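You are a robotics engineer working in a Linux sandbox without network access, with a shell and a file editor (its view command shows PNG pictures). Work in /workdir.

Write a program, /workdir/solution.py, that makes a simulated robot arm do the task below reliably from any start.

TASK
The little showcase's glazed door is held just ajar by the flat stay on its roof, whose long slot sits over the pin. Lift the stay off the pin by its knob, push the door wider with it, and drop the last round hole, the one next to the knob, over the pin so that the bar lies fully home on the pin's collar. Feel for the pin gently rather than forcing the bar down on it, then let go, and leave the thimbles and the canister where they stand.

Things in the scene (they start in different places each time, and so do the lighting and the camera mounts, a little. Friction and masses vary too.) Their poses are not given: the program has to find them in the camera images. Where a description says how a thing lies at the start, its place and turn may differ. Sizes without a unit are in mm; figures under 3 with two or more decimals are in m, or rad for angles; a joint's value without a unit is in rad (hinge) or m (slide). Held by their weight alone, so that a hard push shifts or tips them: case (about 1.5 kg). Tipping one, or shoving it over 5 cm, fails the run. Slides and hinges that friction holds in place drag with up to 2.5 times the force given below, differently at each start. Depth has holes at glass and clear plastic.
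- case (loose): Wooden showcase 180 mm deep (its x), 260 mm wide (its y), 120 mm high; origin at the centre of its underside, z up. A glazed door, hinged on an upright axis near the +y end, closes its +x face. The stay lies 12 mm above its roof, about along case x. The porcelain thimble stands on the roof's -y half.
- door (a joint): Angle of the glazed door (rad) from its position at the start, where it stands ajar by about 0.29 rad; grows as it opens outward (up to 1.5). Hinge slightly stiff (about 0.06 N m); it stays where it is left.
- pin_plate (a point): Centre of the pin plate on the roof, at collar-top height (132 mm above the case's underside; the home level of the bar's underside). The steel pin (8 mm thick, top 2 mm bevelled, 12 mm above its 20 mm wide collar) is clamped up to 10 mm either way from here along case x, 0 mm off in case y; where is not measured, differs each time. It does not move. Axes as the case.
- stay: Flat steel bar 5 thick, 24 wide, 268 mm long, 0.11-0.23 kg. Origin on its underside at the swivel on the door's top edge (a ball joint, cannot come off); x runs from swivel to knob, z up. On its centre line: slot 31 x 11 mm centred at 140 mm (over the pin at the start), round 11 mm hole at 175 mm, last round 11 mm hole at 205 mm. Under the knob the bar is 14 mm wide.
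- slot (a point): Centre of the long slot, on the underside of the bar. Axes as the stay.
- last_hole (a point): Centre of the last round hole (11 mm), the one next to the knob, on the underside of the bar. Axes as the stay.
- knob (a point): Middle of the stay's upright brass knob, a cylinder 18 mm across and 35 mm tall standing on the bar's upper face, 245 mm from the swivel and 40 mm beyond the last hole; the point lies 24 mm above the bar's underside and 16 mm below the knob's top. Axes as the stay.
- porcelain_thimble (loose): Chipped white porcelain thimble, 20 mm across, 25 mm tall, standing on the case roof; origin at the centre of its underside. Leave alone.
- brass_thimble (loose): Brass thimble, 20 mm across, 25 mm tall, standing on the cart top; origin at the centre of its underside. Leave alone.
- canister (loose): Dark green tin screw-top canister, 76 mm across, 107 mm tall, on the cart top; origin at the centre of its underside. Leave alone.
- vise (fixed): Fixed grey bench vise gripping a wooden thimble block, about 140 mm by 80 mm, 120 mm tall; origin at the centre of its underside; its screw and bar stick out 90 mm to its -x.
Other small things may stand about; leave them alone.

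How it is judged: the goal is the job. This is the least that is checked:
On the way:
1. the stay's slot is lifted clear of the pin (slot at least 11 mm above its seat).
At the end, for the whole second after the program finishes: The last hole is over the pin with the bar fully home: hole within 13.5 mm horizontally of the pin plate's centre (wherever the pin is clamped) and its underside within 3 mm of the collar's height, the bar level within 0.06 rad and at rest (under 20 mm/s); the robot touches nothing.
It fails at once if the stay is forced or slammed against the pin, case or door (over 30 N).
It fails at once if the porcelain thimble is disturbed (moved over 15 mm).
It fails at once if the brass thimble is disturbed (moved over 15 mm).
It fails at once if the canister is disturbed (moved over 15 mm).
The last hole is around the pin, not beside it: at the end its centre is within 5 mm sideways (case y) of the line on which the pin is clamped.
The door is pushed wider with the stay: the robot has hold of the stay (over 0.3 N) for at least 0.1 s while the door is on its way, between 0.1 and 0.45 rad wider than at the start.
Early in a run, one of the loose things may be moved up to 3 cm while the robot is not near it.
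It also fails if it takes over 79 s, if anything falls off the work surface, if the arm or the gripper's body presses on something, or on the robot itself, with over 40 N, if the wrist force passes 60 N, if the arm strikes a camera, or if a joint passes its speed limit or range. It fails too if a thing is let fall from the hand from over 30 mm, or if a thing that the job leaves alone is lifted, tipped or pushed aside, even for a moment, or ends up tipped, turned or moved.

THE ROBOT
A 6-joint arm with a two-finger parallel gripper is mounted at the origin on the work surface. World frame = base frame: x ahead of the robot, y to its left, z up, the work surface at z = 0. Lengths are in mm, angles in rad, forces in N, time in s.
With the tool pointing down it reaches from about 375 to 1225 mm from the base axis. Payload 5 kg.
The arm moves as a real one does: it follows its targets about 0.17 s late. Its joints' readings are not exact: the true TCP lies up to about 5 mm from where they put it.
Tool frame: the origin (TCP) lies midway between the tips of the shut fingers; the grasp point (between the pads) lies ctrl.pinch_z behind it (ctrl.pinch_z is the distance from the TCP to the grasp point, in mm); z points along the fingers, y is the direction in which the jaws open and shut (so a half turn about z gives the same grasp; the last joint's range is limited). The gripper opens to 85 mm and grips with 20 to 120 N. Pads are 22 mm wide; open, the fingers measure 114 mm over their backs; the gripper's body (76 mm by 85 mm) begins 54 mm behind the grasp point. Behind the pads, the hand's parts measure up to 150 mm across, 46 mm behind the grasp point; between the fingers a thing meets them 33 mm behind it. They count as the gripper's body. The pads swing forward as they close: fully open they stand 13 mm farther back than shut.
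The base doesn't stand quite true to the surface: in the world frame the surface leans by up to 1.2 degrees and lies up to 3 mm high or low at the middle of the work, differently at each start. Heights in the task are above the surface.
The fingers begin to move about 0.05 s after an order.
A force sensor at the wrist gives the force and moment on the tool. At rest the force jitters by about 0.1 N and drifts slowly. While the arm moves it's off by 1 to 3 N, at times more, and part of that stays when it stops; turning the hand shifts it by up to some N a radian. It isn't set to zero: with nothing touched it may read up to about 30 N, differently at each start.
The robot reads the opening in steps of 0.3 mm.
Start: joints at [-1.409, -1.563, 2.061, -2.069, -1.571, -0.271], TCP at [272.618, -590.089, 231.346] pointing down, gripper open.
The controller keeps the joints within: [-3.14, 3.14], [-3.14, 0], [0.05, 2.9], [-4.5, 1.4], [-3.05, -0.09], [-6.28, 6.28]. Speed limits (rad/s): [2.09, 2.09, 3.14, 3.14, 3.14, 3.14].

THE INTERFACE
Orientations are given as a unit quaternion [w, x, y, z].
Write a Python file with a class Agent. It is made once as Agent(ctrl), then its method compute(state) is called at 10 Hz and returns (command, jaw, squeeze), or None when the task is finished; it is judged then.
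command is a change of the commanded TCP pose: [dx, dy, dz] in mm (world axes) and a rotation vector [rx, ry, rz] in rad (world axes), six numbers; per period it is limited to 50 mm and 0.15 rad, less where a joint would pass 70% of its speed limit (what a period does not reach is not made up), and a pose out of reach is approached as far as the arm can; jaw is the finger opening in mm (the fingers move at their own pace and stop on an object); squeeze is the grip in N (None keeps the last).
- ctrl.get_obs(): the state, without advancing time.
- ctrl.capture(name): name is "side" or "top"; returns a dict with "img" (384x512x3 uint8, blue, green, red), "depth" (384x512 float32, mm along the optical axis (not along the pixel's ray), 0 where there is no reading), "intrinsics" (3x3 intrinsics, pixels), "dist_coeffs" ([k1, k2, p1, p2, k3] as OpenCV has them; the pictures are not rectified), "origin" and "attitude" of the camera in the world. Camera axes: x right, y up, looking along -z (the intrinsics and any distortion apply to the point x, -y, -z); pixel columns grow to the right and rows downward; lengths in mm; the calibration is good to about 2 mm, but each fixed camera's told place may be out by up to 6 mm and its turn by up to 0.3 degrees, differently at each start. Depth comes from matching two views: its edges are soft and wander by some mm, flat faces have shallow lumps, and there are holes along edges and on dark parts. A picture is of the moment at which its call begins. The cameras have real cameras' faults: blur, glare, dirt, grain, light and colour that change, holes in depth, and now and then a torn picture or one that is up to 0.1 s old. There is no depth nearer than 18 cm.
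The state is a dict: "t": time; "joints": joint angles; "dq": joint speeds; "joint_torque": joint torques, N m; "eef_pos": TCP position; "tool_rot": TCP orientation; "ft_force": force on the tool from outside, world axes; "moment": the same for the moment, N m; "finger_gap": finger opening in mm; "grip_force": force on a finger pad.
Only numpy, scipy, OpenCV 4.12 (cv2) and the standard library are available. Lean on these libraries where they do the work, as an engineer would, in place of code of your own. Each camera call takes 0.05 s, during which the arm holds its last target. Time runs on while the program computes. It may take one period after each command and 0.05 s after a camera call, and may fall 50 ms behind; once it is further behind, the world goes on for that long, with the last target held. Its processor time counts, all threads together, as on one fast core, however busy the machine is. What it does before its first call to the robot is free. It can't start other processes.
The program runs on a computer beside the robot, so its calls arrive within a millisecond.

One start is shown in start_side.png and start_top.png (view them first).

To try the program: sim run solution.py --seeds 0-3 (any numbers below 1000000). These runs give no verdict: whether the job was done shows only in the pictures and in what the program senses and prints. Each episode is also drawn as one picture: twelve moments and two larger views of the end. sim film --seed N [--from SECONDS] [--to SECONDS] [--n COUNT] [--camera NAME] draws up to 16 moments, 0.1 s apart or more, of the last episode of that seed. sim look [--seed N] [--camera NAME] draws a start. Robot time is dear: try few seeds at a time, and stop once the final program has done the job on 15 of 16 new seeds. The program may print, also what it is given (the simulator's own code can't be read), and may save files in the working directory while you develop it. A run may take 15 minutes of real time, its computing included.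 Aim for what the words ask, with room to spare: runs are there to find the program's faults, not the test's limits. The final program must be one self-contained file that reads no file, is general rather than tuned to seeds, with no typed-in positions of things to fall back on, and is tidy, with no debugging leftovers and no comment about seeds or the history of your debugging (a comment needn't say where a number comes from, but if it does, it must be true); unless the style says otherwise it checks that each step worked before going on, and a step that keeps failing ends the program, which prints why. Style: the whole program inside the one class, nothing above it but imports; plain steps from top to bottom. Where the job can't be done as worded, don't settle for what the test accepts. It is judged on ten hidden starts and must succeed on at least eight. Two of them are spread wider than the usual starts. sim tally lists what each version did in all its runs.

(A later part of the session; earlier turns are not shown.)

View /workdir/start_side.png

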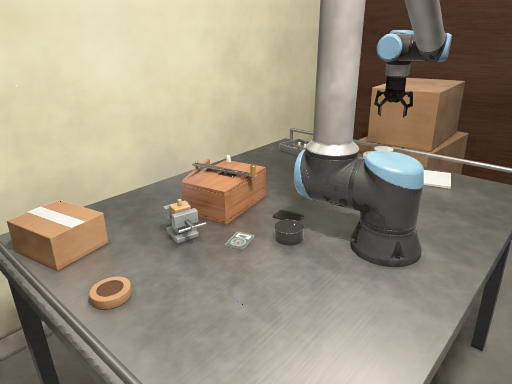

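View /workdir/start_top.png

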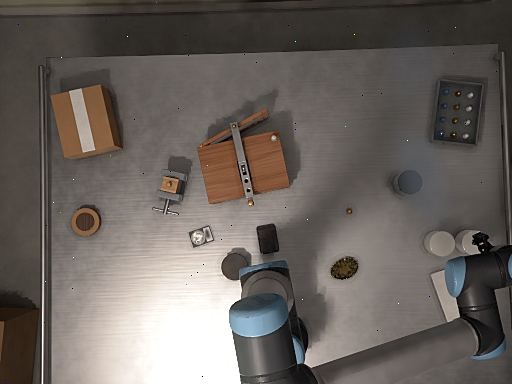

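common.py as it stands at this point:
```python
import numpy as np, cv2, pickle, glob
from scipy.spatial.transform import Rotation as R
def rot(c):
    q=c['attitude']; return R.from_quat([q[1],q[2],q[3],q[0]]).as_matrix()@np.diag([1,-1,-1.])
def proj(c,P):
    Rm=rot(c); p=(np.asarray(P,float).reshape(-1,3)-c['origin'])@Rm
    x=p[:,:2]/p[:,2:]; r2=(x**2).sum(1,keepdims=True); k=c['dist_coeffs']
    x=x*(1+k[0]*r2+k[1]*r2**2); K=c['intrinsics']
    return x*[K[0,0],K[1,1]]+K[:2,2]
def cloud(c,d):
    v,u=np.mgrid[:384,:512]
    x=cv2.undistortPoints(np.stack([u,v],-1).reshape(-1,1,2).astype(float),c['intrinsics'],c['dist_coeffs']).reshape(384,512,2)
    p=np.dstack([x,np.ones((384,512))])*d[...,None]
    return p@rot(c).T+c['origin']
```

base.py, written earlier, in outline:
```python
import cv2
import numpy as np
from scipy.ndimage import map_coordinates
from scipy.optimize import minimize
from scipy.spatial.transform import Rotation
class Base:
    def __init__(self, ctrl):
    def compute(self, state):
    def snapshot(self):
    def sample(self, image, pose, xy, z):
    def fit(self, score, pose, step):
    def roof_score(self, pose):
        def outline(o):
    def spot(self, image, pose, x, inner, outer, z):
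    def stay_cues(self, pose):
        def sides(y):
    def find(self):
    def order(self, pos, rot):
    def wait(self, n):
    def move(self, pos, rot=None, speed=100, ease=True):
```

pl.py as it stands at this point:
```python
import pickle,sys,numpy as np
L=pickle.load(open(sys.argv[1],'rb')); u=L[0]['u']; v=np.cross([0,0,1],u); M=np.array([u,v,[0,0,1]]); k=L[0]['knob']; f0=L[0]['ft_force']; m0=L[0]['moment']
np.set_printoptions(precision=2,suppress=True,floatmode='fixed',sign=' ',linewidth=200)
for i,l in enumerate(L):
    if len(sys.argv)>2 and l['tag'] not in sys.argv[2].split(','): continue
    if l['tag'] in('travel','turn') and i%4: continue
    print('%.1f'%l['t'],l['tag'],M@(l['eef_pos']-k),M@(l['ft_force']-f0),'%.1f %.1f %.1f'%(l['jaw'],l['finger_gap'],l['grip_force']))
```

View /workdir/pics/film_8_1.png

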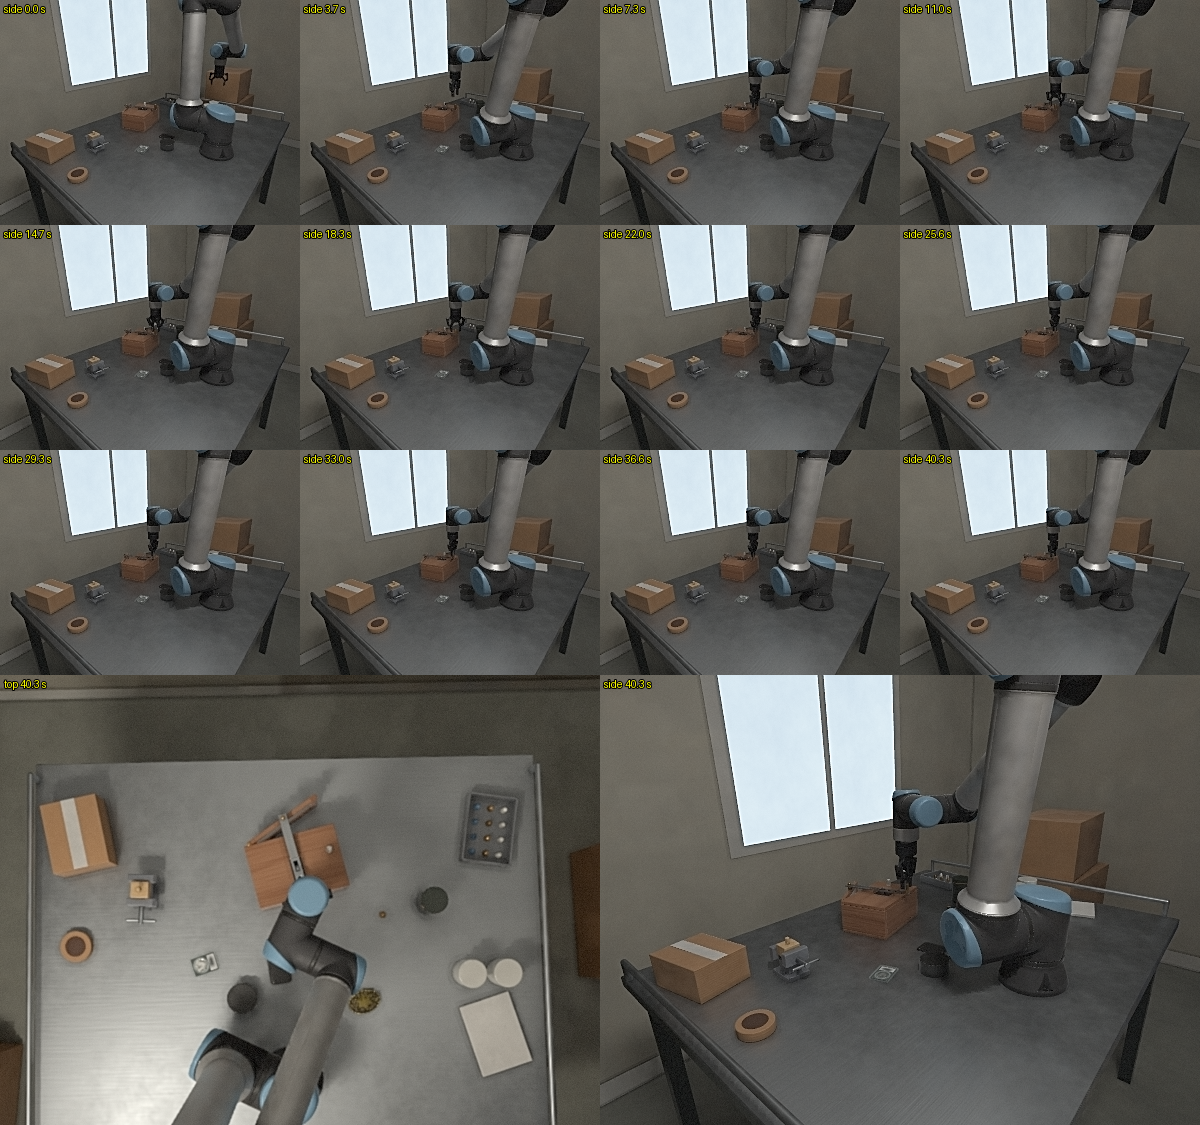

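```bash
cd /workdir; python3 - <<'E'
import pickle,numpy as np
for f in ('406283','421634'):
    L=pickle.load(open('data/log_%s.pkl'%f,'rb'))
    print([ (round(l['finger_gap'],1),round(l['grip_force'],3)) for l in L if l['tag']=='lat'][18:48])
E
cat base.py > e2.py; cat >> e2.py <<'E'
class Agent(Base):
    def snap(self,name):
        self.snaps.append((name,self.state['t'],self.pos.copy(),[self.ctrl.capture('top') for _ in range(3)],[self.ctrl.capture('side') for _ in range(1)]))
    def touch(self, rate):
        while self.state['grip_force']<0.03 and self.jaw>12:
            self.jaw-=rate
            yield self.order(self.pos,self.rot)
        return self.state['finger_gap']
    def centre(self, axis):
        g1=yield from self.touch(2.0)
        self.jaw=g1+14
        yield from self.wait(1)
        yield from self.move(self.pos+4*axis,speed=15)
        yield from self.wait(3)
        g2=yield from self.touch(1.0)
        o=(g2/2-9)*(1 if g2<g1 and g1>26 else -1)
        if g1<=26: o=-(g2/2-9)
        print(self.tag,g1,g2,o)
        self.jaw=max(g2+6,44)
        yield from self.wait(1)
        return self.pos+o*axis
    def job(self):
        self.snaps=[]
        self.snapshot(); sc,case,stay=self.find(); self.snap('start')
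        u=np.array([np.cos(stay[2]),np.sin(stay[2]),0]); v=np.cross([0,0,1],u); Z=np.array([0,0,1.])
        knob=np.r_[stay[:2],149]+245*u
        yaw=(stay[2])%(2*np.pi)-np.pi
        self.tag='travel'; self.jaw=62
        yield from self.move(np.array([480,-300,300.]),self.down(-.6),250)
        yield from self.move(knob+80*Z,self.down(yaw),200)
        self.tag='desc'
        yield from self.move(knob,speed=50)
        yield from self.wait(3)
        self.tag='lat'
        knob=yield from self.centre(v)
        self.jaw=62
        self.tag='turn'
        yield from self.move(knob,self.down(yaw-np.pi/2))
        yield from self.wait(3)
        self.tag='along'
        knob=yield from self.centre(u)
        self.tag='turn'
        yield from self.move(knob,self.down(yaw))
        self.jaw=30
        yield from self.wait(4)
        self.tag='grip'
        while self.jaw>12:
            self.jaw-=1.5
            yield from self.wait(1)
        self.jaw=0
        f0=yield from self.wait(4)
        self.snap('grip')
        off=knob-(np.r_[stay[:2],149]+245*u); print('off',off)
        Rc=Rotation.from_euler('z',case[2])
        S0=np.r_[stay[:2],132]+off; H=np.r_[case[:2],132]+off+Rc.apply([95,115,0])
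        r0=self.rot
        def pose(pinx,dist,pitch):
            from scipy.optimize import brentq
            P=S0+pinx*u
            S=lambda a:H+Rotation.from_euler('z',a).apply(S0-H)
            a=brentq(lambda a:np.linalg.norm(S(a)-P)-dist,-.4,1.2)
            d=P-S(a); r=Rotation.from_euler('z',np.arctan2(d[1],d[0])-stay[2])*Rotation.from_rotvec(-pitch*v)
            return S(a)+r.apply(knob-S0), r*r0
        self.tag='up'
        yield from self.move(*pose(140,140,.015),speed=10)
        f0=yield from self.wait(6)
        self.snap('up')
        self.tag='push'
        for i in range(1,70):
            yield self.order(*pose(140,140+.3*i,.015))
            if (self.state['ft_force']-f0)@u>5: break
        yield from self.wait(4)
        self.snap('push')
        d=140+.3*i
        self.tag='back'
        yield from self.move(*pose(140,d-5,.015),speed=5)
        self.tag='lift'
        yield from self.move(*pose(140,d-5,.125),speed=20)
        yield from self.wait(3)
        self.snap('lift')
        self.tag='open'
        for s in (1-np.cos(np.linspace(0,np.pi,35)))/2:
            yield self.order(*pose(140,d-5+s*(205-d+5),.125))
        yield from self.wait(5)
        self.snap('open')
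        yield from self.move(*pose(140,205,.075),speed=20)
        f0=yield from self.wait(5)
        self.tag='down'
        for p in np.arange(.075,-.02,-.0015):
            yield self.order(*pose(140,205,p))
            if (self.state['ft_force']-f0)@Z>5: break
        yield from self.wait(4)
        self.snap('down')
        self.jaw=40
        yield from self.wait(4)
        self.tag='travel'
        yield from self.move(self.pos+80*Z)
        yield from self.move(np.array([440,-250,300.]),speed=200)
        yield from self.wait(4)
        self.snap('end')
        for l in self.log: l['u']=u; l['knob']=knob
        import pickle; pickle.dump((case,stay,self.snaps),open('data/snap_%d.pkl'%abs(self.cam['origin'][0]*1000),'wb'))
E
sim run e2.py --seeds 1-2
cat > v4.py <<'E'
from common import *
from base import *
import sys
case,stay,S=pickle.load(open(sys.argv[1],'rb'))
def W(p,xy,z):
    c,s=np.cos(p[2]),np.sin(p[2]); xy=np.asarray(xy,float)
    return np.stack([p[0]+c*xy[...,0]-s*xy[...,1],p[1]+s*xy[...,0]+c*xy[...,1],np.full(xy.shape[:-1],z)],-1)
rows=[]
for n,t,pos,top,side in S:
    c=top[0]; im=np.median([x['img'] for x in top],0).astype(np.float32)
    g=np.stack(np.meshgrid(np.arange(230,-150,-.66),np.arange(140,-140,-.66),indexing='ij'),-1)
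    uv=proj(c,W(case,g,130)).reshape(g.shape).astype(np.float32)
    b=cv2.remap(im,uv[...,0],uv[...,1],cv2.INTER_CUBIC); b=(b*110/b.mean()).clip(0,255).astype(np.uint8)
    cv2.rectangle(b,(int(10/.66),int(140/.66)),(int(270/.66),int(320/.66)),(0,255,0)); cv2.putText(b,n,(5,20),0,.7,(0,0,255),2)
    rows.append(b)
while len(rows)%4: rows.append(b*0)
cv2.imwrite(sys.argv[2],np.vstack([np.hstack(rows[i:i+4]) for i in range(0,len(rows),4)]))
E
python3 v4.py data/snap_421634.pkl a.png; python3 v4.py data/snap_392367.pkl b.png
python3 pl.py data/log_421634.pkl grip,up,push,back,lift,open,down | awk 'NR%2'
```

View /workdir/a.png

View /workdir/b.png

```bash
cd /workdir; python3 pl.py data/log_392367.pkl grip,up,push,back,lift,open,down | awk 'NR%2'
```

```text
[(50.1, 0.0), (49.1, 0.0), (48.1, 0.0), (47.1, 0.0), (46.0, 0.0), (45.0, 0.0), (44.0, 0.0), (43.0, 0.0), (42.0, 0.0), (41.0, 0.0), (40.0, 0.0), (39.0, 0.0), (38.0, 0.0), (36.9, 0.0), (35.9, 0.0), (34.9, 0.0), (34.2, 0.0), (33.1, 0.0), (32.1, 0.0), (31.1, 0.0), (30.1, 0.0), (29.1, 0.0), (28.1, 0.0), (27.1, 0.201), (26.1, 0.09), (25.0, 0.116), (24.0, 0.107), (23.0, 0.115), (22.0, 0.117), (21.0, 0.35)]
[(50.1, 0.0), (49.1, 0.0), (48.1, 0.0), (47.1, 0.0), (46.0, 0.0), (45.0, 0.0), (44.0, 0.0), (43.0, 0.086), (42.0, 0.0), (41.0, 0.057), (40.0, 0.0), (39.0, 0.051), (38.0, 0.023), (36.9, 0.307), (35.9, 0.757), (35.9, 0.723), (35.9, 0.721), (35.9, 0.721), (35.9, 0.721), (42.0, 0.0), (56.7, 0.0), (62.0, 0.0)]
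seed 1: ran (42.64 s, 0.09 s of it while the program computed)
  peaks (forces smoothed over 0.04 s; joint_speed as a share of its limit): {'wrist_N': 8.02, 'joint_speed': 0.43}
  printed:
    lat 36.179 29.095000000000002 5.547500000000001
    along 24.035 32.131 -7.0655
    off [ 5.51423908 -8.37527396  0.        ]
seed 2: ran (41.62 s, 0.17 s of it while the program computed)
  peaks (forces smoothed over 0.04 s; joint_speed as a share of its limit): {'wrist_N': 10.85, 'joint_speed': 0.43}
  printed:
    lat 24.035 19.987000000000002 -0.9935000000000009
    along 36.179 18.216000000000005 0.10800000000000232
    off [-4.70745038 -1.93768345  0.        ]
seed 1 drawn, picture: /workdir/pics/film_10_1.png
seed 2 drawn, picture: /workdir/pics/film_10_2.png
2 run
17.0 grip [ 0.00 -0.00  0.00] [ 0.08 -0.27 -0.13] 28.5 30.1 0.0
17.2 grip [-0.01  0.00  0.01] [-0.30 -0.56 -0.16] 25.5 27.1 0.0
17.4 grip [ 0.00  0.00  0.01] [-0.15 -0.50  0.07] 22.5 24.0 0.0
17.6 grip [ 0.00 -0.01  0.01] [-0.21 -0.51 -0.12] 19.5 21.0 0.0
17.8 grip [-0.01  0.02  0.02] [ 0.03 -0.39  0.21] 16.5 18.0 0.7
18.0 grip [-0.01  0.05  0.06] [ 1.03 -0.57  1.45] 13.5 17.0 19.6
18.2 grip [-0.01  0.05  0.06] [ 0.91 -0.66  1.58] 0.0 17.0 19.6
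18.4 grip [-0.00  0.05  0.06] [ 0.89 -0.68  1.76] 0.0 17.0 19.6
18.6 up [-0.01  0.05  0.06] [ 0.81 -0.47  1.63] 0.0 17.0 19.6
19.0 up [ 0.04 -0.04  0.32] [-0.15  0.16 -1.32] 0.0 17.0 19.5
19.2 up [-0.15 -0.01  2.28] [-0.96 -0.04 -0.87] 0.0 17.0 19.5
19.4 up [-0.27 -0.00  3.48] [-1.26  0.02 -1.46] 0.0 17.0 19.5
19.6 up [-0.31  0.00  3.66] [-1.55  0.55 -1.29] 0.0 17.0 19.5
19.8 push [-0.31  0.01  3.66] [-1.51  0.39 -1.35] 0.0 17.0 19.5
20.2 push [-0.37  0.02  3.60] [ 1.17  0.29 -1.07] 0.0 17.0 19.6
20.4 push [-0.86  0.11  3.57] [ 0.75  0.09 -1.19] 0.0 17.0 19.6
20.6 push [-1.46  0.25  3.57] [ 1.12  0.33 -0.86] 0.0 17.0 19.6
20.8 push [-2.05  0.37  3.56] [ 1.35  0.64 -0.59] 0.0 17.0 19.6
21.0 push [-2.67  0.50  3.57] [ 1.56  0.48 -0.55] 0.0 17.0 19.6
21.2 push [-3.26  0.64  3.57] [ 1.03  0.79 -0.77] 0.0 17.0 19.6
21.4 push [-3.85  0.76  3.57] [ 1.50  0.52 -0.74] 0.0 17.0 19.6
21.6 push [-4.45  0.89  3.57] [ 1.10  0.35 -0.43] 0.0 17.0 19.6
21.8 push [-5.07  1.02  3.58] [ 1.40  0.26 -0.45] 0.0 17.0 19.6
22.0 push [-5.66  1.16  3.58] [ 1.30  0.49 -0.80] 0.0 17.0 19.6
22.2 push [-6.25  1.27  3.57] [ 1.31  0.64 -0.60] 0.0 17.0 19.6
22.4 push [-6.86  1.42  3.59] [ 1.28  0.72 -0.48] 0.0 17.0 19.6
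22.6 push [-7.47  1.54  3.58] [ 1.84  0.66 -0.25] 0.0 17.0 19.6
22.8 push [-8.07  1.67  3.59] [ 1.39  0.49 -0.27] 0.0 17.0 19.6
23.0 push [-8.66  1.79  3.58] [ 1.51  0.13 -0.57] 0.0 17.0 19.6
23.2 push [-9.27  1.91  3.59] [ 1.39  0.47 -0.39] 0.0 17.0 19.6
23.4 push [-9.87  2.04  3.59] [ 1.44  0.61 -0.76] 0.0 17.0 19.6
23.6 push [-10.47   2.16   3.59] [ 1.66  0.52 -0.50] 0.0 17.0 19.6
23.8 push [-11.07   2.26   3.58] [ 1.35  0.76 -0.60] 0.0 17.0 19.6
24.0 push [-11.68   2.39   3.59] [ 1.26  0.41 -0.77] 0.0 17.0 19.6
24.2 push [-12.28   2.51   3.58] [ 1.66  0.76 -0.56] 0.0 17.0 19.6
24.4 push [-12.88   2.63   3.59] [ 1.58  0.63 -0.83] 0.0 17.0 19.6
24.6 push [-13.46   2.74   3.56] [ 2.07  0.26 -0.84] 0.0 17.0 19.6
24.8 push [-13.99   2.78   3.49] [ 3.06 -0.42 -0.12] 0.0 17.0 19.6
25.0 push [-14.58   2.86   3.47] [ 2.83 -0.48 -0.23] 0.0 17.0 19.6
25.2 push [-15.17   2.98   3.46] [ 2.63 -0.51 -0.27] 0.0 17.0 19.6
25.4 push [-15.78   3.10   3.47] [ 2.79 -0.53 -0.33] 0.0 17.0 19.6
25.6 push [-16.38   3.21   3.46] [ 2.55 -0.34 -0.61] 0.0 17.0 19.6
25.8 push [-17.00   3.33   3.46] [ 2.34 -0.60 -0.68] 0.0 17.0 19.6
26.0 push [-17.59   3.42   3.45] [ 2.48 -0.18 -0.62] 0.0 17.0 19.6
26.2 push [-18.20   3.54   3.45] [ 2.40 -0.26 -1.01] 0.0 17.0 19.6
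26.4 push [-18.81   3.66   3.46] [ 2.66 -0.17 -0.92] 0.0 17.0 19.6
26.6 push [-19.42   3.78   3.46] [ 2.69 -0.16 -0.69] 0.0 17.0 19.6
26.8 push [-20.01   3.88   3.45] [ 2.99 -0.11 -0.69] 0.0 17.0 19.6
27.0 push [-20.61   3.98   3.46] [ 2.69 -0.19 -0.65] 0.0 17.0 19.6
27.2 push [-20.80   4.03   3.46] [ 2.69 -0.15 -0.73] 0.0 17.0 19.6
27.6 back [-20.81   4.04   3.47] [ 2.50 -0.02 -1.14] 0.0 17.0 19.6
27.8 back [-20.70   4.05   3.56] [-0.43 -0.02 -1.26] 0.0 17.0 19.6
28.0 back [-19.98   3.92   3.67] [-2.04 -0.16 -1.24] 0.0 17.0 19.6
28.2 back [-18.68   3.68   3.67] [-2.14 -0.02 -1.35] 0.0 17.0 19.6
28.4 back [-17.36   3.42   3.68] [-2.02  0.32 -1.25] 0.0 17.0 19.6
28.6 lift [-16.43   3.26   3.68] [-1.86  0.40 -1.29] 0.0 17.0 19.6
28.8 lift [-16.11   3.14   3.88] [-1.76 -0.04 -1.34] 0.0 17.0 19.6
29.0 lift [-16.33   3.16   5.75] [-1.91 -0.31 -1.47] 0.0 17.0 19.6
29.2 lift [-16.85   3.15   9.74] [-0.57 -0.78 -1.59] 0.0 17.0 19.6
29.4 lift [-17.65   3.13  15.17] [-1.31 -0.44 -1.41] 0.0 17.0 19.6
29.6 lift [-18.51   3.13  20.98] [-2.04 -0.03 -1.47] 0.0 17.0 19.6
29.8 lift [-19.23   3.11  26.00] [-1.92  0.14 -1.27] 0.0 17.0 19.6
30.0 lift [-19.69   3.09  29.24] [-1.95 -0.06 -1.12] 0.0 17.0 19.6
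30.2 lift [-19.84   3.09  30.29] [-1.79 -0.66 -1.54] 0.0 17.0 19.6
30.6 open [-19.82   3.05  30.39] [-1.61 -0.39 -1.41] 0.0 17.0 19.6
30.8 open [-19.84   3.07  30.38] [-0.36 -0.49 -1.15] 0.0 17.0 19.6
31.0 open [-20.36   3.16  30.32] [ 0.95 -0.21 -0.88] 0.0 17.0 19.6
31.2 open [-21.76   3.40  30.32] [ 0.99 -0.20 -0.55] 0.0 17.0 19.6
31.4 open [-23.94   3.79  30.33] [ 0.94  0.01 -0.21] 0.0 17.0 19.6
31.6 open [-26.82   4.26  30.33] [ 0.78 -0.10 -0.76] 0.0 17.0 19.6
31.8 open [-30.31   4.81  30.33] [ 1.02  0.06 -0.36] 0.0 17.0 19.6
32.0 open [-34.30   5.36  30.33] [ 0.62  0.22 -0.58] 0.0 17.0 19.6
32.2 open [-38.62   5.91  30.33] [ 1.19  0.54 -0.52] 0.0 17.0 19.6
32.4 open [-43.18   6.40  30.34] [ 0.75 -0.31 -0.79] 0.0 17.0 19.6
32.6 open [-47.77   6.79  30.34] [ 0.45  0.32 -1.03] 0.0 17.0 19.6
32.8 open [-52.28   7.09  30.34] [ 0.76  0.13 -0.60] 0.0 17.0 19.6
33.0 open [-56.52   7.28  30.37] [ 1.10  0.03 -0.69] 0.0 17.0 19.6
33.2 open [-60.33   7.33  30.34] [ 0.70  0.50 -0.10] 0.0 17.0 19.6
33.4 open [-63.64   7.33  30.36] [ 0.49  0.20 -0.90] 0.0 17.0 19.6
33.6 open [-66.26   7.28  30.34] [ 0.52  0.45 -0.26] 0.0 17.0 19.6
33.8 open [-68.17   7.21  30.36] [ 0.36 -0.01 -0.77] 0.0 17.0 19.6
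34.0 open [-69.27   7.16  30.35] [ 0.44  0.74 -1.14] 0.0 17.0 19.6
34.2 open [-69.62   7.15  30.36] [ 0.42  0.54 -0.68] 0.0 17.0 19.6
34.4 open [-69.66   7.15  30.36] [ 0.38  0.60 -0.67] 0.0 17.0 19.6
34.8 open [-69.66   7.18  30.33] [ 0.36  0.77 -0.67] 0.0 17.0 19.6
35.0 open [-69.46   7.21  28.83] [ 0.22  0.64 -0.89] 0.0 17.0 19.6
35.2 open [-68.72   7.36  24.54] [ 0.76  0.44 -0.91] 0.0 17.0 19.6
35.4 open [-67.92   7.48  20.11] [ 0.18  0.31 -0.53] 0.0 17.0 19.6
35.6 open [-67.62   7.54  18.44] [ 0.40  0.51 -0.72] 0.0 17.0 19.6
35.8 open [-67.62   7.56  18.26] [ 0.42  0.25 -0.86] 0.0 17.0 19.6
36.0 down [-67.62   7.55  18.24] [ 0.60  0.18 -0.67] 0.0 17.0 19.6
36.2 down [-67.61   7.57  18.04] [ 0.61  0.17 -0.55] 0.0 17.0 19.6
36.4 down [-67.50   7.58  17.38] [ 0.86  0.43 -0.57] 0.0 17.0 19.6
36.6 down [-67.41   7.59  16.66] [ 0.39  0.59 -0.93] 0.0 17.0 19.6
36.8 down [-67.31   7.61  15.93] [ 0.52  0.56 -0.91] 0.0 17.0 19.6
37.0 down [-67.21   7.64  15.18] [ 0.54  0.80 -0.58] 0.0 17.0 19.6
37.2 down [-67.12   7.66  14.47] [ 0.33  0.66 -0.65] 0.0 17.0 19.6
37.4 down [-67.02   7.67  13.72] [ 0.24  0.28 -0.66] 0.0 17.0 19.6
37.6 down [-67.13   7.83  13.26] [ 0.32 -0.14  4.37] 0.0 17.0 20.0
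37.8 down [-67.27   7.98  13.04] [ 0.70 -0.46  7.61] 0.0 17.0 20.3
38.0 down [-67.28   8.01  13.02] [ 1.28 -0.79  7.98] 40.0 17.0 20.3
38.4 down [-66.95   7.68  12.49] [-0.37 -0.52  0.08] 40.0 37.7 0.0
```

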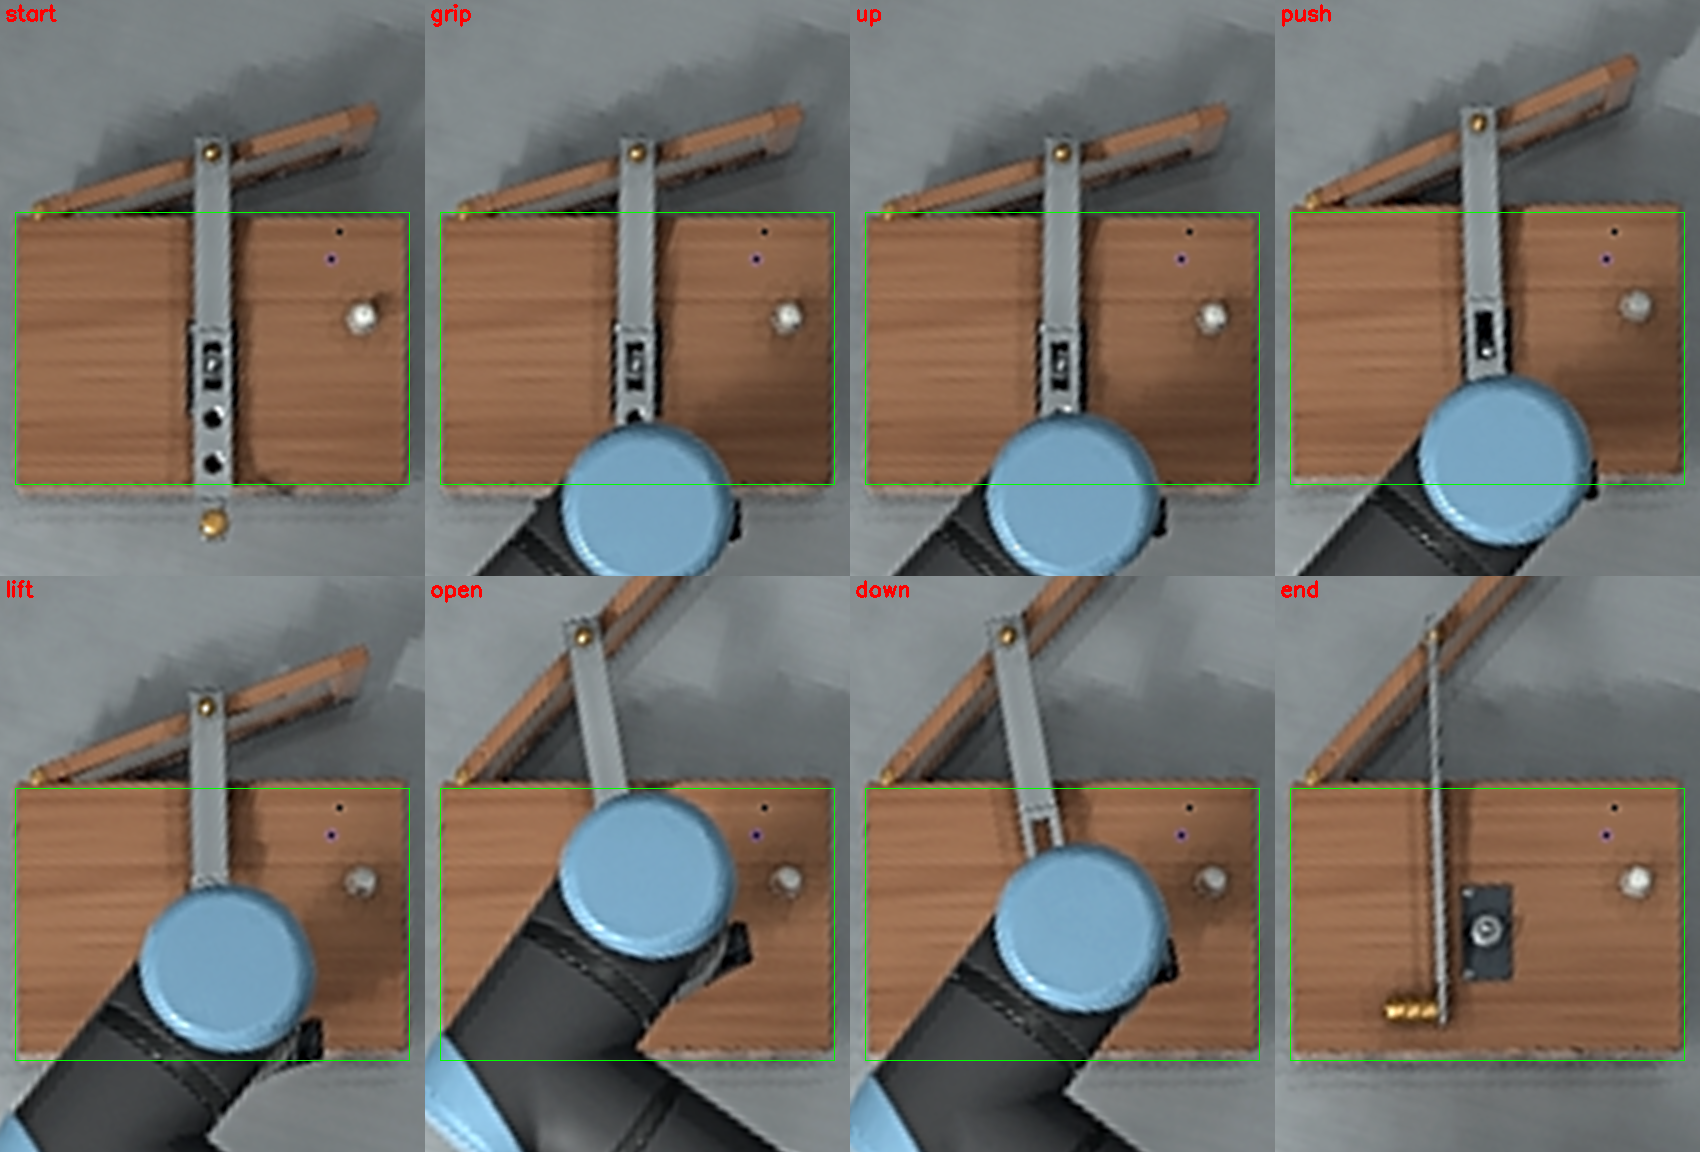

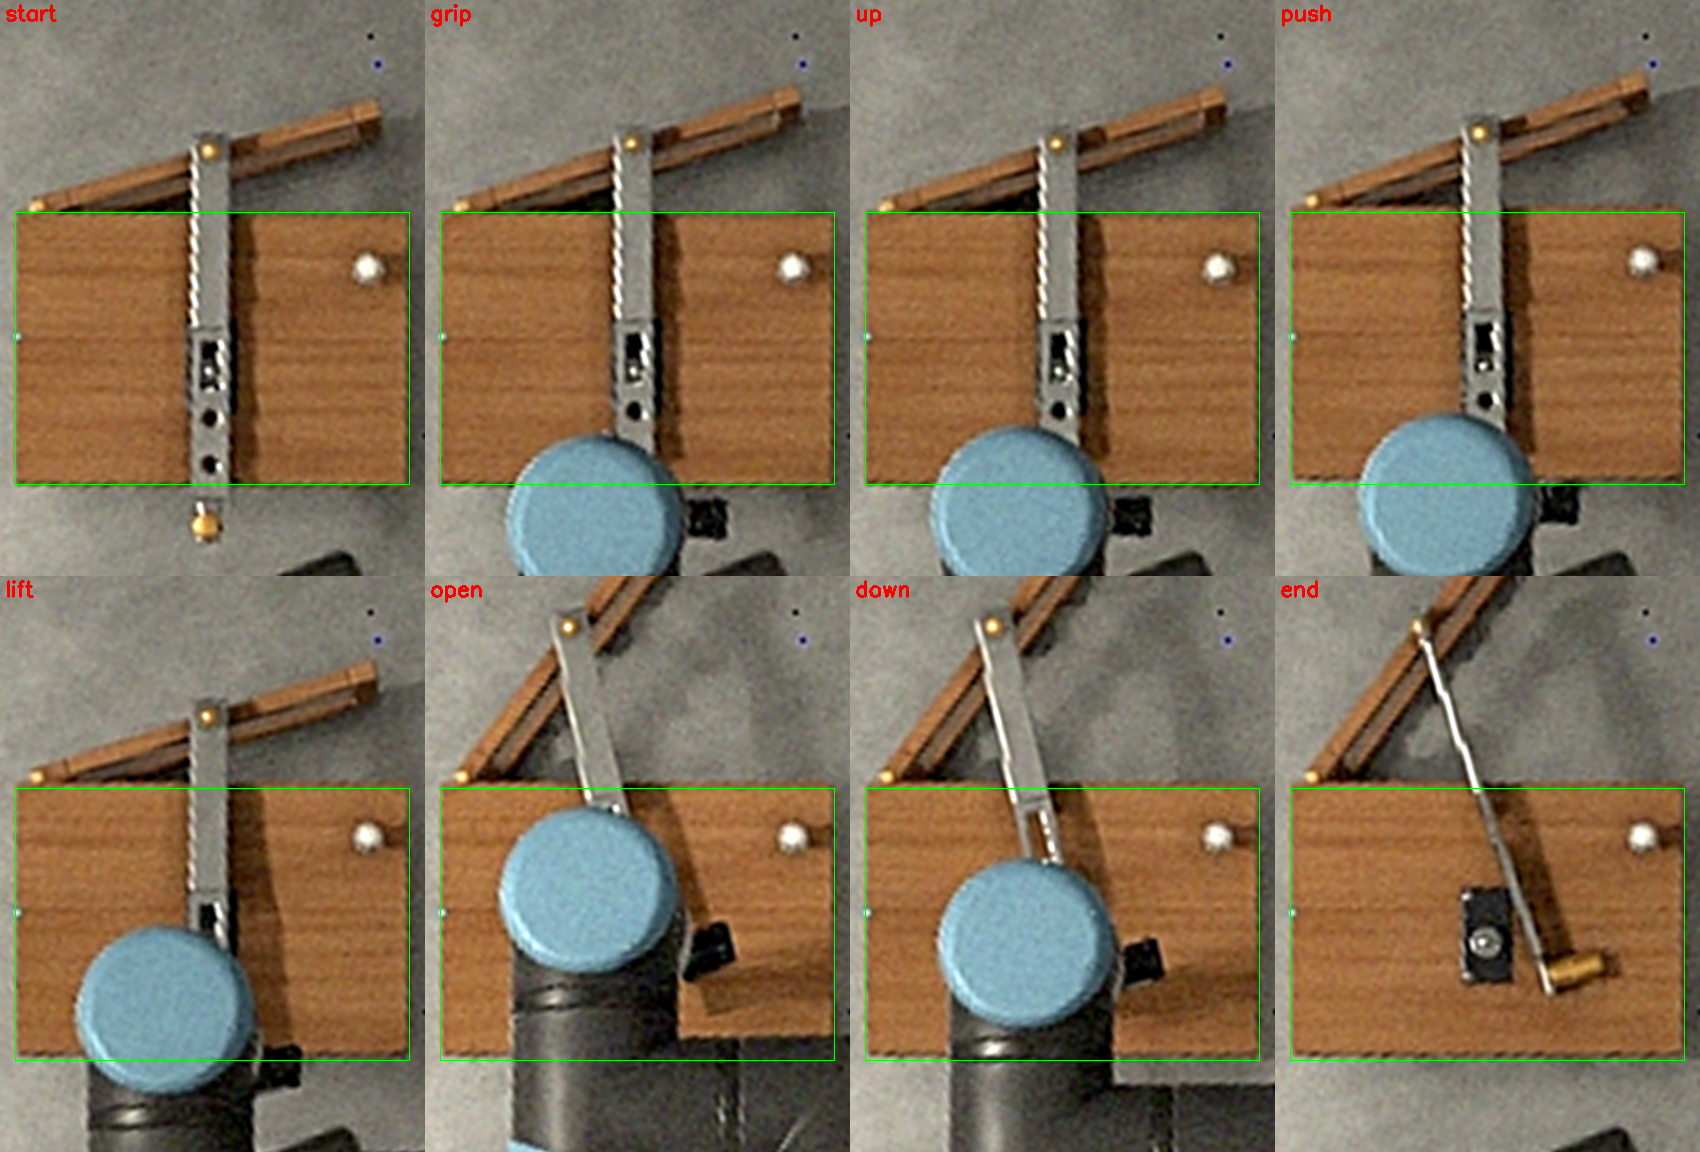

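```text
20.1 grip [ 0.01  0.01 -0.00] [-0.29 -0.19 -0.05] 28.5 30.1 0.0
20.3 grip [ 0.00  0.01  0.02] [-0.05 -0.09 -0.49] 25.5 27.1 0.0
20.5 grip [ 0.01  0.01 -0.00] [-0.06 -0.16 -0.58] 22.5 24.0 0.0
20.7 grip [ 0.00  0.01  0.01] [-0.18  0.14 -0.42] 19.5 21.0 0.0
20.9 grip [ 0.00  0.01  0.01] [-0.02  0.17  0.06] 16.5 18.0 1.2
21.1 grip [-0.03 -0.00  0.07] [ 0.92 -0.07  1.52] 13.5 17.2 19.6
21.3 grip [-0.04  0.01  0.07] [ 0.86  0.08  1.40] 0.0 17.2 19.6
21.5 grip [-0.03 -0.00  0.07] [ 0.98 -0.12  1.31] 0.0 17.2 19.6
21.7 up [-0.03 -0.00  0.07] [ 1.15 -0.14  1.76] 0.0 17.2 19.6
22.1 up [ 0.01  0.02  0.35] [-1.03  0.26 -1.18] 0.0 17.0 19.5
22.3 up [-0.14  0.03  2.29] [-0.29  0.03 -0.82] 0.0 17.0 19.5
22.5 up [-0.25  0.02  3.48] [-0.51  0.37 -1.23] 0.0 17.0 19.5
22.7 up [-0.26  0.01  3.63] [-0.56  0.32 -1.16] 0.0 17.0 19.5
22.9 push [-0.25  0.02  3.64] [-0.82  0.44 -1.09] 0.0 17.0 19.5
23.3 push [-0.34  0.04  3.59] [ 0.41  0.40 -0.98] 0.0 17.0 19.5
23.5 push [-0.88  0.17  3.57] [ 0.70  0.50 -0.82] 0.0 17.0 19.5
23.7 push [-1.48  0.31  3.58] [ 0.76  0.31 -0.73] 0.0 17.0 19.5
23.9 push [-2.08  0.44  3.58] [ 0.52  0.42 -0.43] 0.0 17.0 19.5
24.1 push [-2.56  0.58  3.50] [ 3.12  0.18 -0.05] 0.0 17.0 19.6
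24.3 push [-3.02  0.69  3.40] [ 3.87 -0.18  0.12] 0.0 17.0 19.6
24.5 push [-3.61  0.82  3.40] [ 3.67  0.25  0.40] 0.0 17.0 19.6
24.7 push [-4.23  0.95  3.40] [ 3.67  0.47  0.35] 0.0 17.0 19.6
24.9 push [-4.83  1.09  3.41] [ 3.82  0.43  0.27] 0.0 17.0 19.6
25.1 push [-5.43  1.22  3.40] [ 4.07  0.35  0.04] 0.0 17.0 19.6
25.3 push [-6.02  1.35  3.40] [ 3.64  0.04 -0.12] 0.0 17.0 19.6
25.5 push [-6.63  1.49  3.39] [ 4.32  0.12 -0.16] 0.0 17.0 19.6
25.7 push [-7.06  1.58  3.40] [ 3.80  0.19  0.02] 0.0 17.0 19.6
25.9 back [-7.10  1.60  3.38] [ 3.61  0.22 -0.03] 0.0 17.0 19.6
26.3 back [-7.08  1.56  3.42] [ 3.10  0.29 -0.53] 0.0 17.0 19.6
26.5 back [-6.76  1.47  3.58] [-0.34  0.45 -0.93] 0.0 17.0 19.5
26.7 back [-5.74  1.23  3.65] [-0.73  0.90 -0.90] 0.0 17.0 19.5
26.9 back [-4.37  0.93  3.65] [-0.52  0.80 -0.91] 0.0 17.0 19.5
27.1 back [-3.20  0.68  3.65] [-0.40  0.43 -1.04] 0.0 17.0 19.5
27.3 lift [-2.59  0.55  3.66] [-0.45  0.49 -1.02] 0.0 17.0 19.5
27.5 lift [-2.55  0.52  4.52] [-0.50  0.85 -1.06] 0.0 17.0 19.5
27.7 lift [-2.90  0.53  7.45] [ 0.35  0.28 -0.74] 0.0 17.0 19.5
27.9 lift [-3.60  0.50 12.29] [ 0.88  0.39 -1.06] 0.0 17.0 19.5
28.1 lift [-4.44  0.50 18.04] [ 0.05  0.52 -0.77] 0.0 17.0 19.5
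28.3 lift [-5.31  0.50 23.66] [-0.68  0.26 -0.94] 0.0 17.0 19.5
28.5 lift [-5.91  0.50 27.87] [-1.07  0.43 -1.41] 0.0 17.0 19.5
28.7 lift [-6.21  0.50 29.97] [-1.19  0.32 -0.99] 0.0 17.0 19.5
28.9 open [-6.23  0.51 30.35] [-1.30  0.29 -0.91] 0.0 17.0 19.5
29.3 open [-6.22  0.50 30.37] [-0.77  0.52 -0.80] 0.0 17.0 19.5
29.5 open [-6.49  0.58 30.33] [-0.02  0.55 -0.43] 0.0 17.0 19.5
29.7 open [-7.75  0.84 30.32] [ 0.58  0.51 -0.67] 0.0 17.0 19.5
29.9 open [-10.02   1.32  30.32] [ 1.02  0.82 -0.97] 0.0 17.0 19.5
30.1 open [-13.25   1.98  30.33] [ 0.22  0.30 -1.13] 0.0 17.0 19.5
30.3 open [-17.30   2.78  30.30] [ 0.94  0.35 -0.63] 0.0 17.0 19.5
30.5 open [-22.07   3.67  30.34] [ 0.79  0.82 -0.94] 0.0 17.0 19.5
30.7 open [-27.35   4.58  30.32] [ 0.99  0.37 -0.57] 0.0 17.0 19.5
30.9 open [-33.04   5.44  30.33] [ 0.81  0.51 -0.65] 0.0 17.0 19.5
31.1 open [-38.89   6.21  30.34] [ 0.44  0.07 -1.32] 0.0 17.0 19.5
31.3 open [-44.71   6.82  30.34] [ 0.22 -0.02 -1.21] 0.0 17.0 19.5
31.5 open [-50.29   7.25  30.37] [ 0.55  0.29 -0.90] 0.0 17.0 19.6
31.7 open [-55.46   7.52  30.34] [ 0.33  0.57 -0.32] 0.0 17.0 19.6
31.9 open [-59.99   7.60  30.33] [ 0.63  0.05 -1.02] 0.0 17.0 19.6
32.1 open [-63.81   7.60  30.33] [ 0.68  0.26 -1.06] 0.0 17.0 19.6
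32.3 open [-66.72   7.53  30.34] [ 0.36  0.21 -0.85] 0.0 17.0 19.6
32.5 open [-68.64   7.46  30.33] [ 1.08  0.48 -0.86] 0.0 17.0 19.6
32.7 open [-69.51   7.41  30.33] [ 0.95  0.61 -0.71] 0.0 17.0 19.6
32.9 open [-69.67   7.39  30.33] [ 0.97  0.54 -0.78] 0.0 17.0 19.6
33.1 open [-69.69   7.39  30.33] [ 0.90  0.44 -0.59] 0.0 17.0 19.6
33.5 open [-69.69   7.44  29.94] [ 0.62  0.34 -0.40] 0.0 17.0 19.6
33.7 open [-69.19   7.52  26.91] [ 0.79  0.34 -0.43] 0.0 17.0 19.6
33.9 open [-68.35   7.68  22.10] [ 0.46  0.38 -1.02] 0.0 17.0 19.5
34.1 open [-67.82   7.80  18.95] [-1.07 -0.15 -0.64] 0.0 17.0 19.5
34.3 open [-67.74   7.81  18.34] [-0.66  0.08 -1.13] 0.0 17.0 19.5
34.5 down [-67.72   7.82  18.27] [-0.57  0.02 -1.04] 0.0 17.0 19.5
34.7 down [-67.73   7.82  18.25] [-0.34  0.09 -1.15] 0.0 17.0 19.5
34.9 down [-67.64   7.84  17.73] [-0.26  0.40 -0.88] 0.0 17.0 19.5
35.1 down [-67.56   7.86  17.04] [-0.02  0.38 -1.14] 0.0 17.0 19.5
35.3 down [-67.44   7.87  16.29] [-0.28  0.29 -0.75] 0.0 17.0 19.5
35.5 down [-67.33   7.89  15.56] [ 0.09  0.29 -1.12] 0.0 17.0 19.5
35.7 down [-67.24   7.92  14.82] [-0.36  0.24 -0.91] 0.0 17.0 19.5
35.9 down [-67.14   7.94  14.09] [-0.47 -0.20 -0.87] 0.0 17.0 19.5
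36.1 down [-67.07   7.95  13.41] [ 1.12  0.26  1.51] 0.0 17.0 19.7
36.3 down [-67.23   7.97  12.95] [ 2.44  0.46  6.68] 0.0 17.0 20.2
36.5 down [-67.37   7.99  12.68] [  3.71   0.61  10.19] 0.0 17.0 20.5
36.7 down [-67.42   7.98  12.66] [  2.94   0.84  10.34] 40.0 17.0 20.5
37.1 down [-66.97   7.98  12.13] [ 0.19 -0.21  0.15] 40.0 38.0 0.0
```

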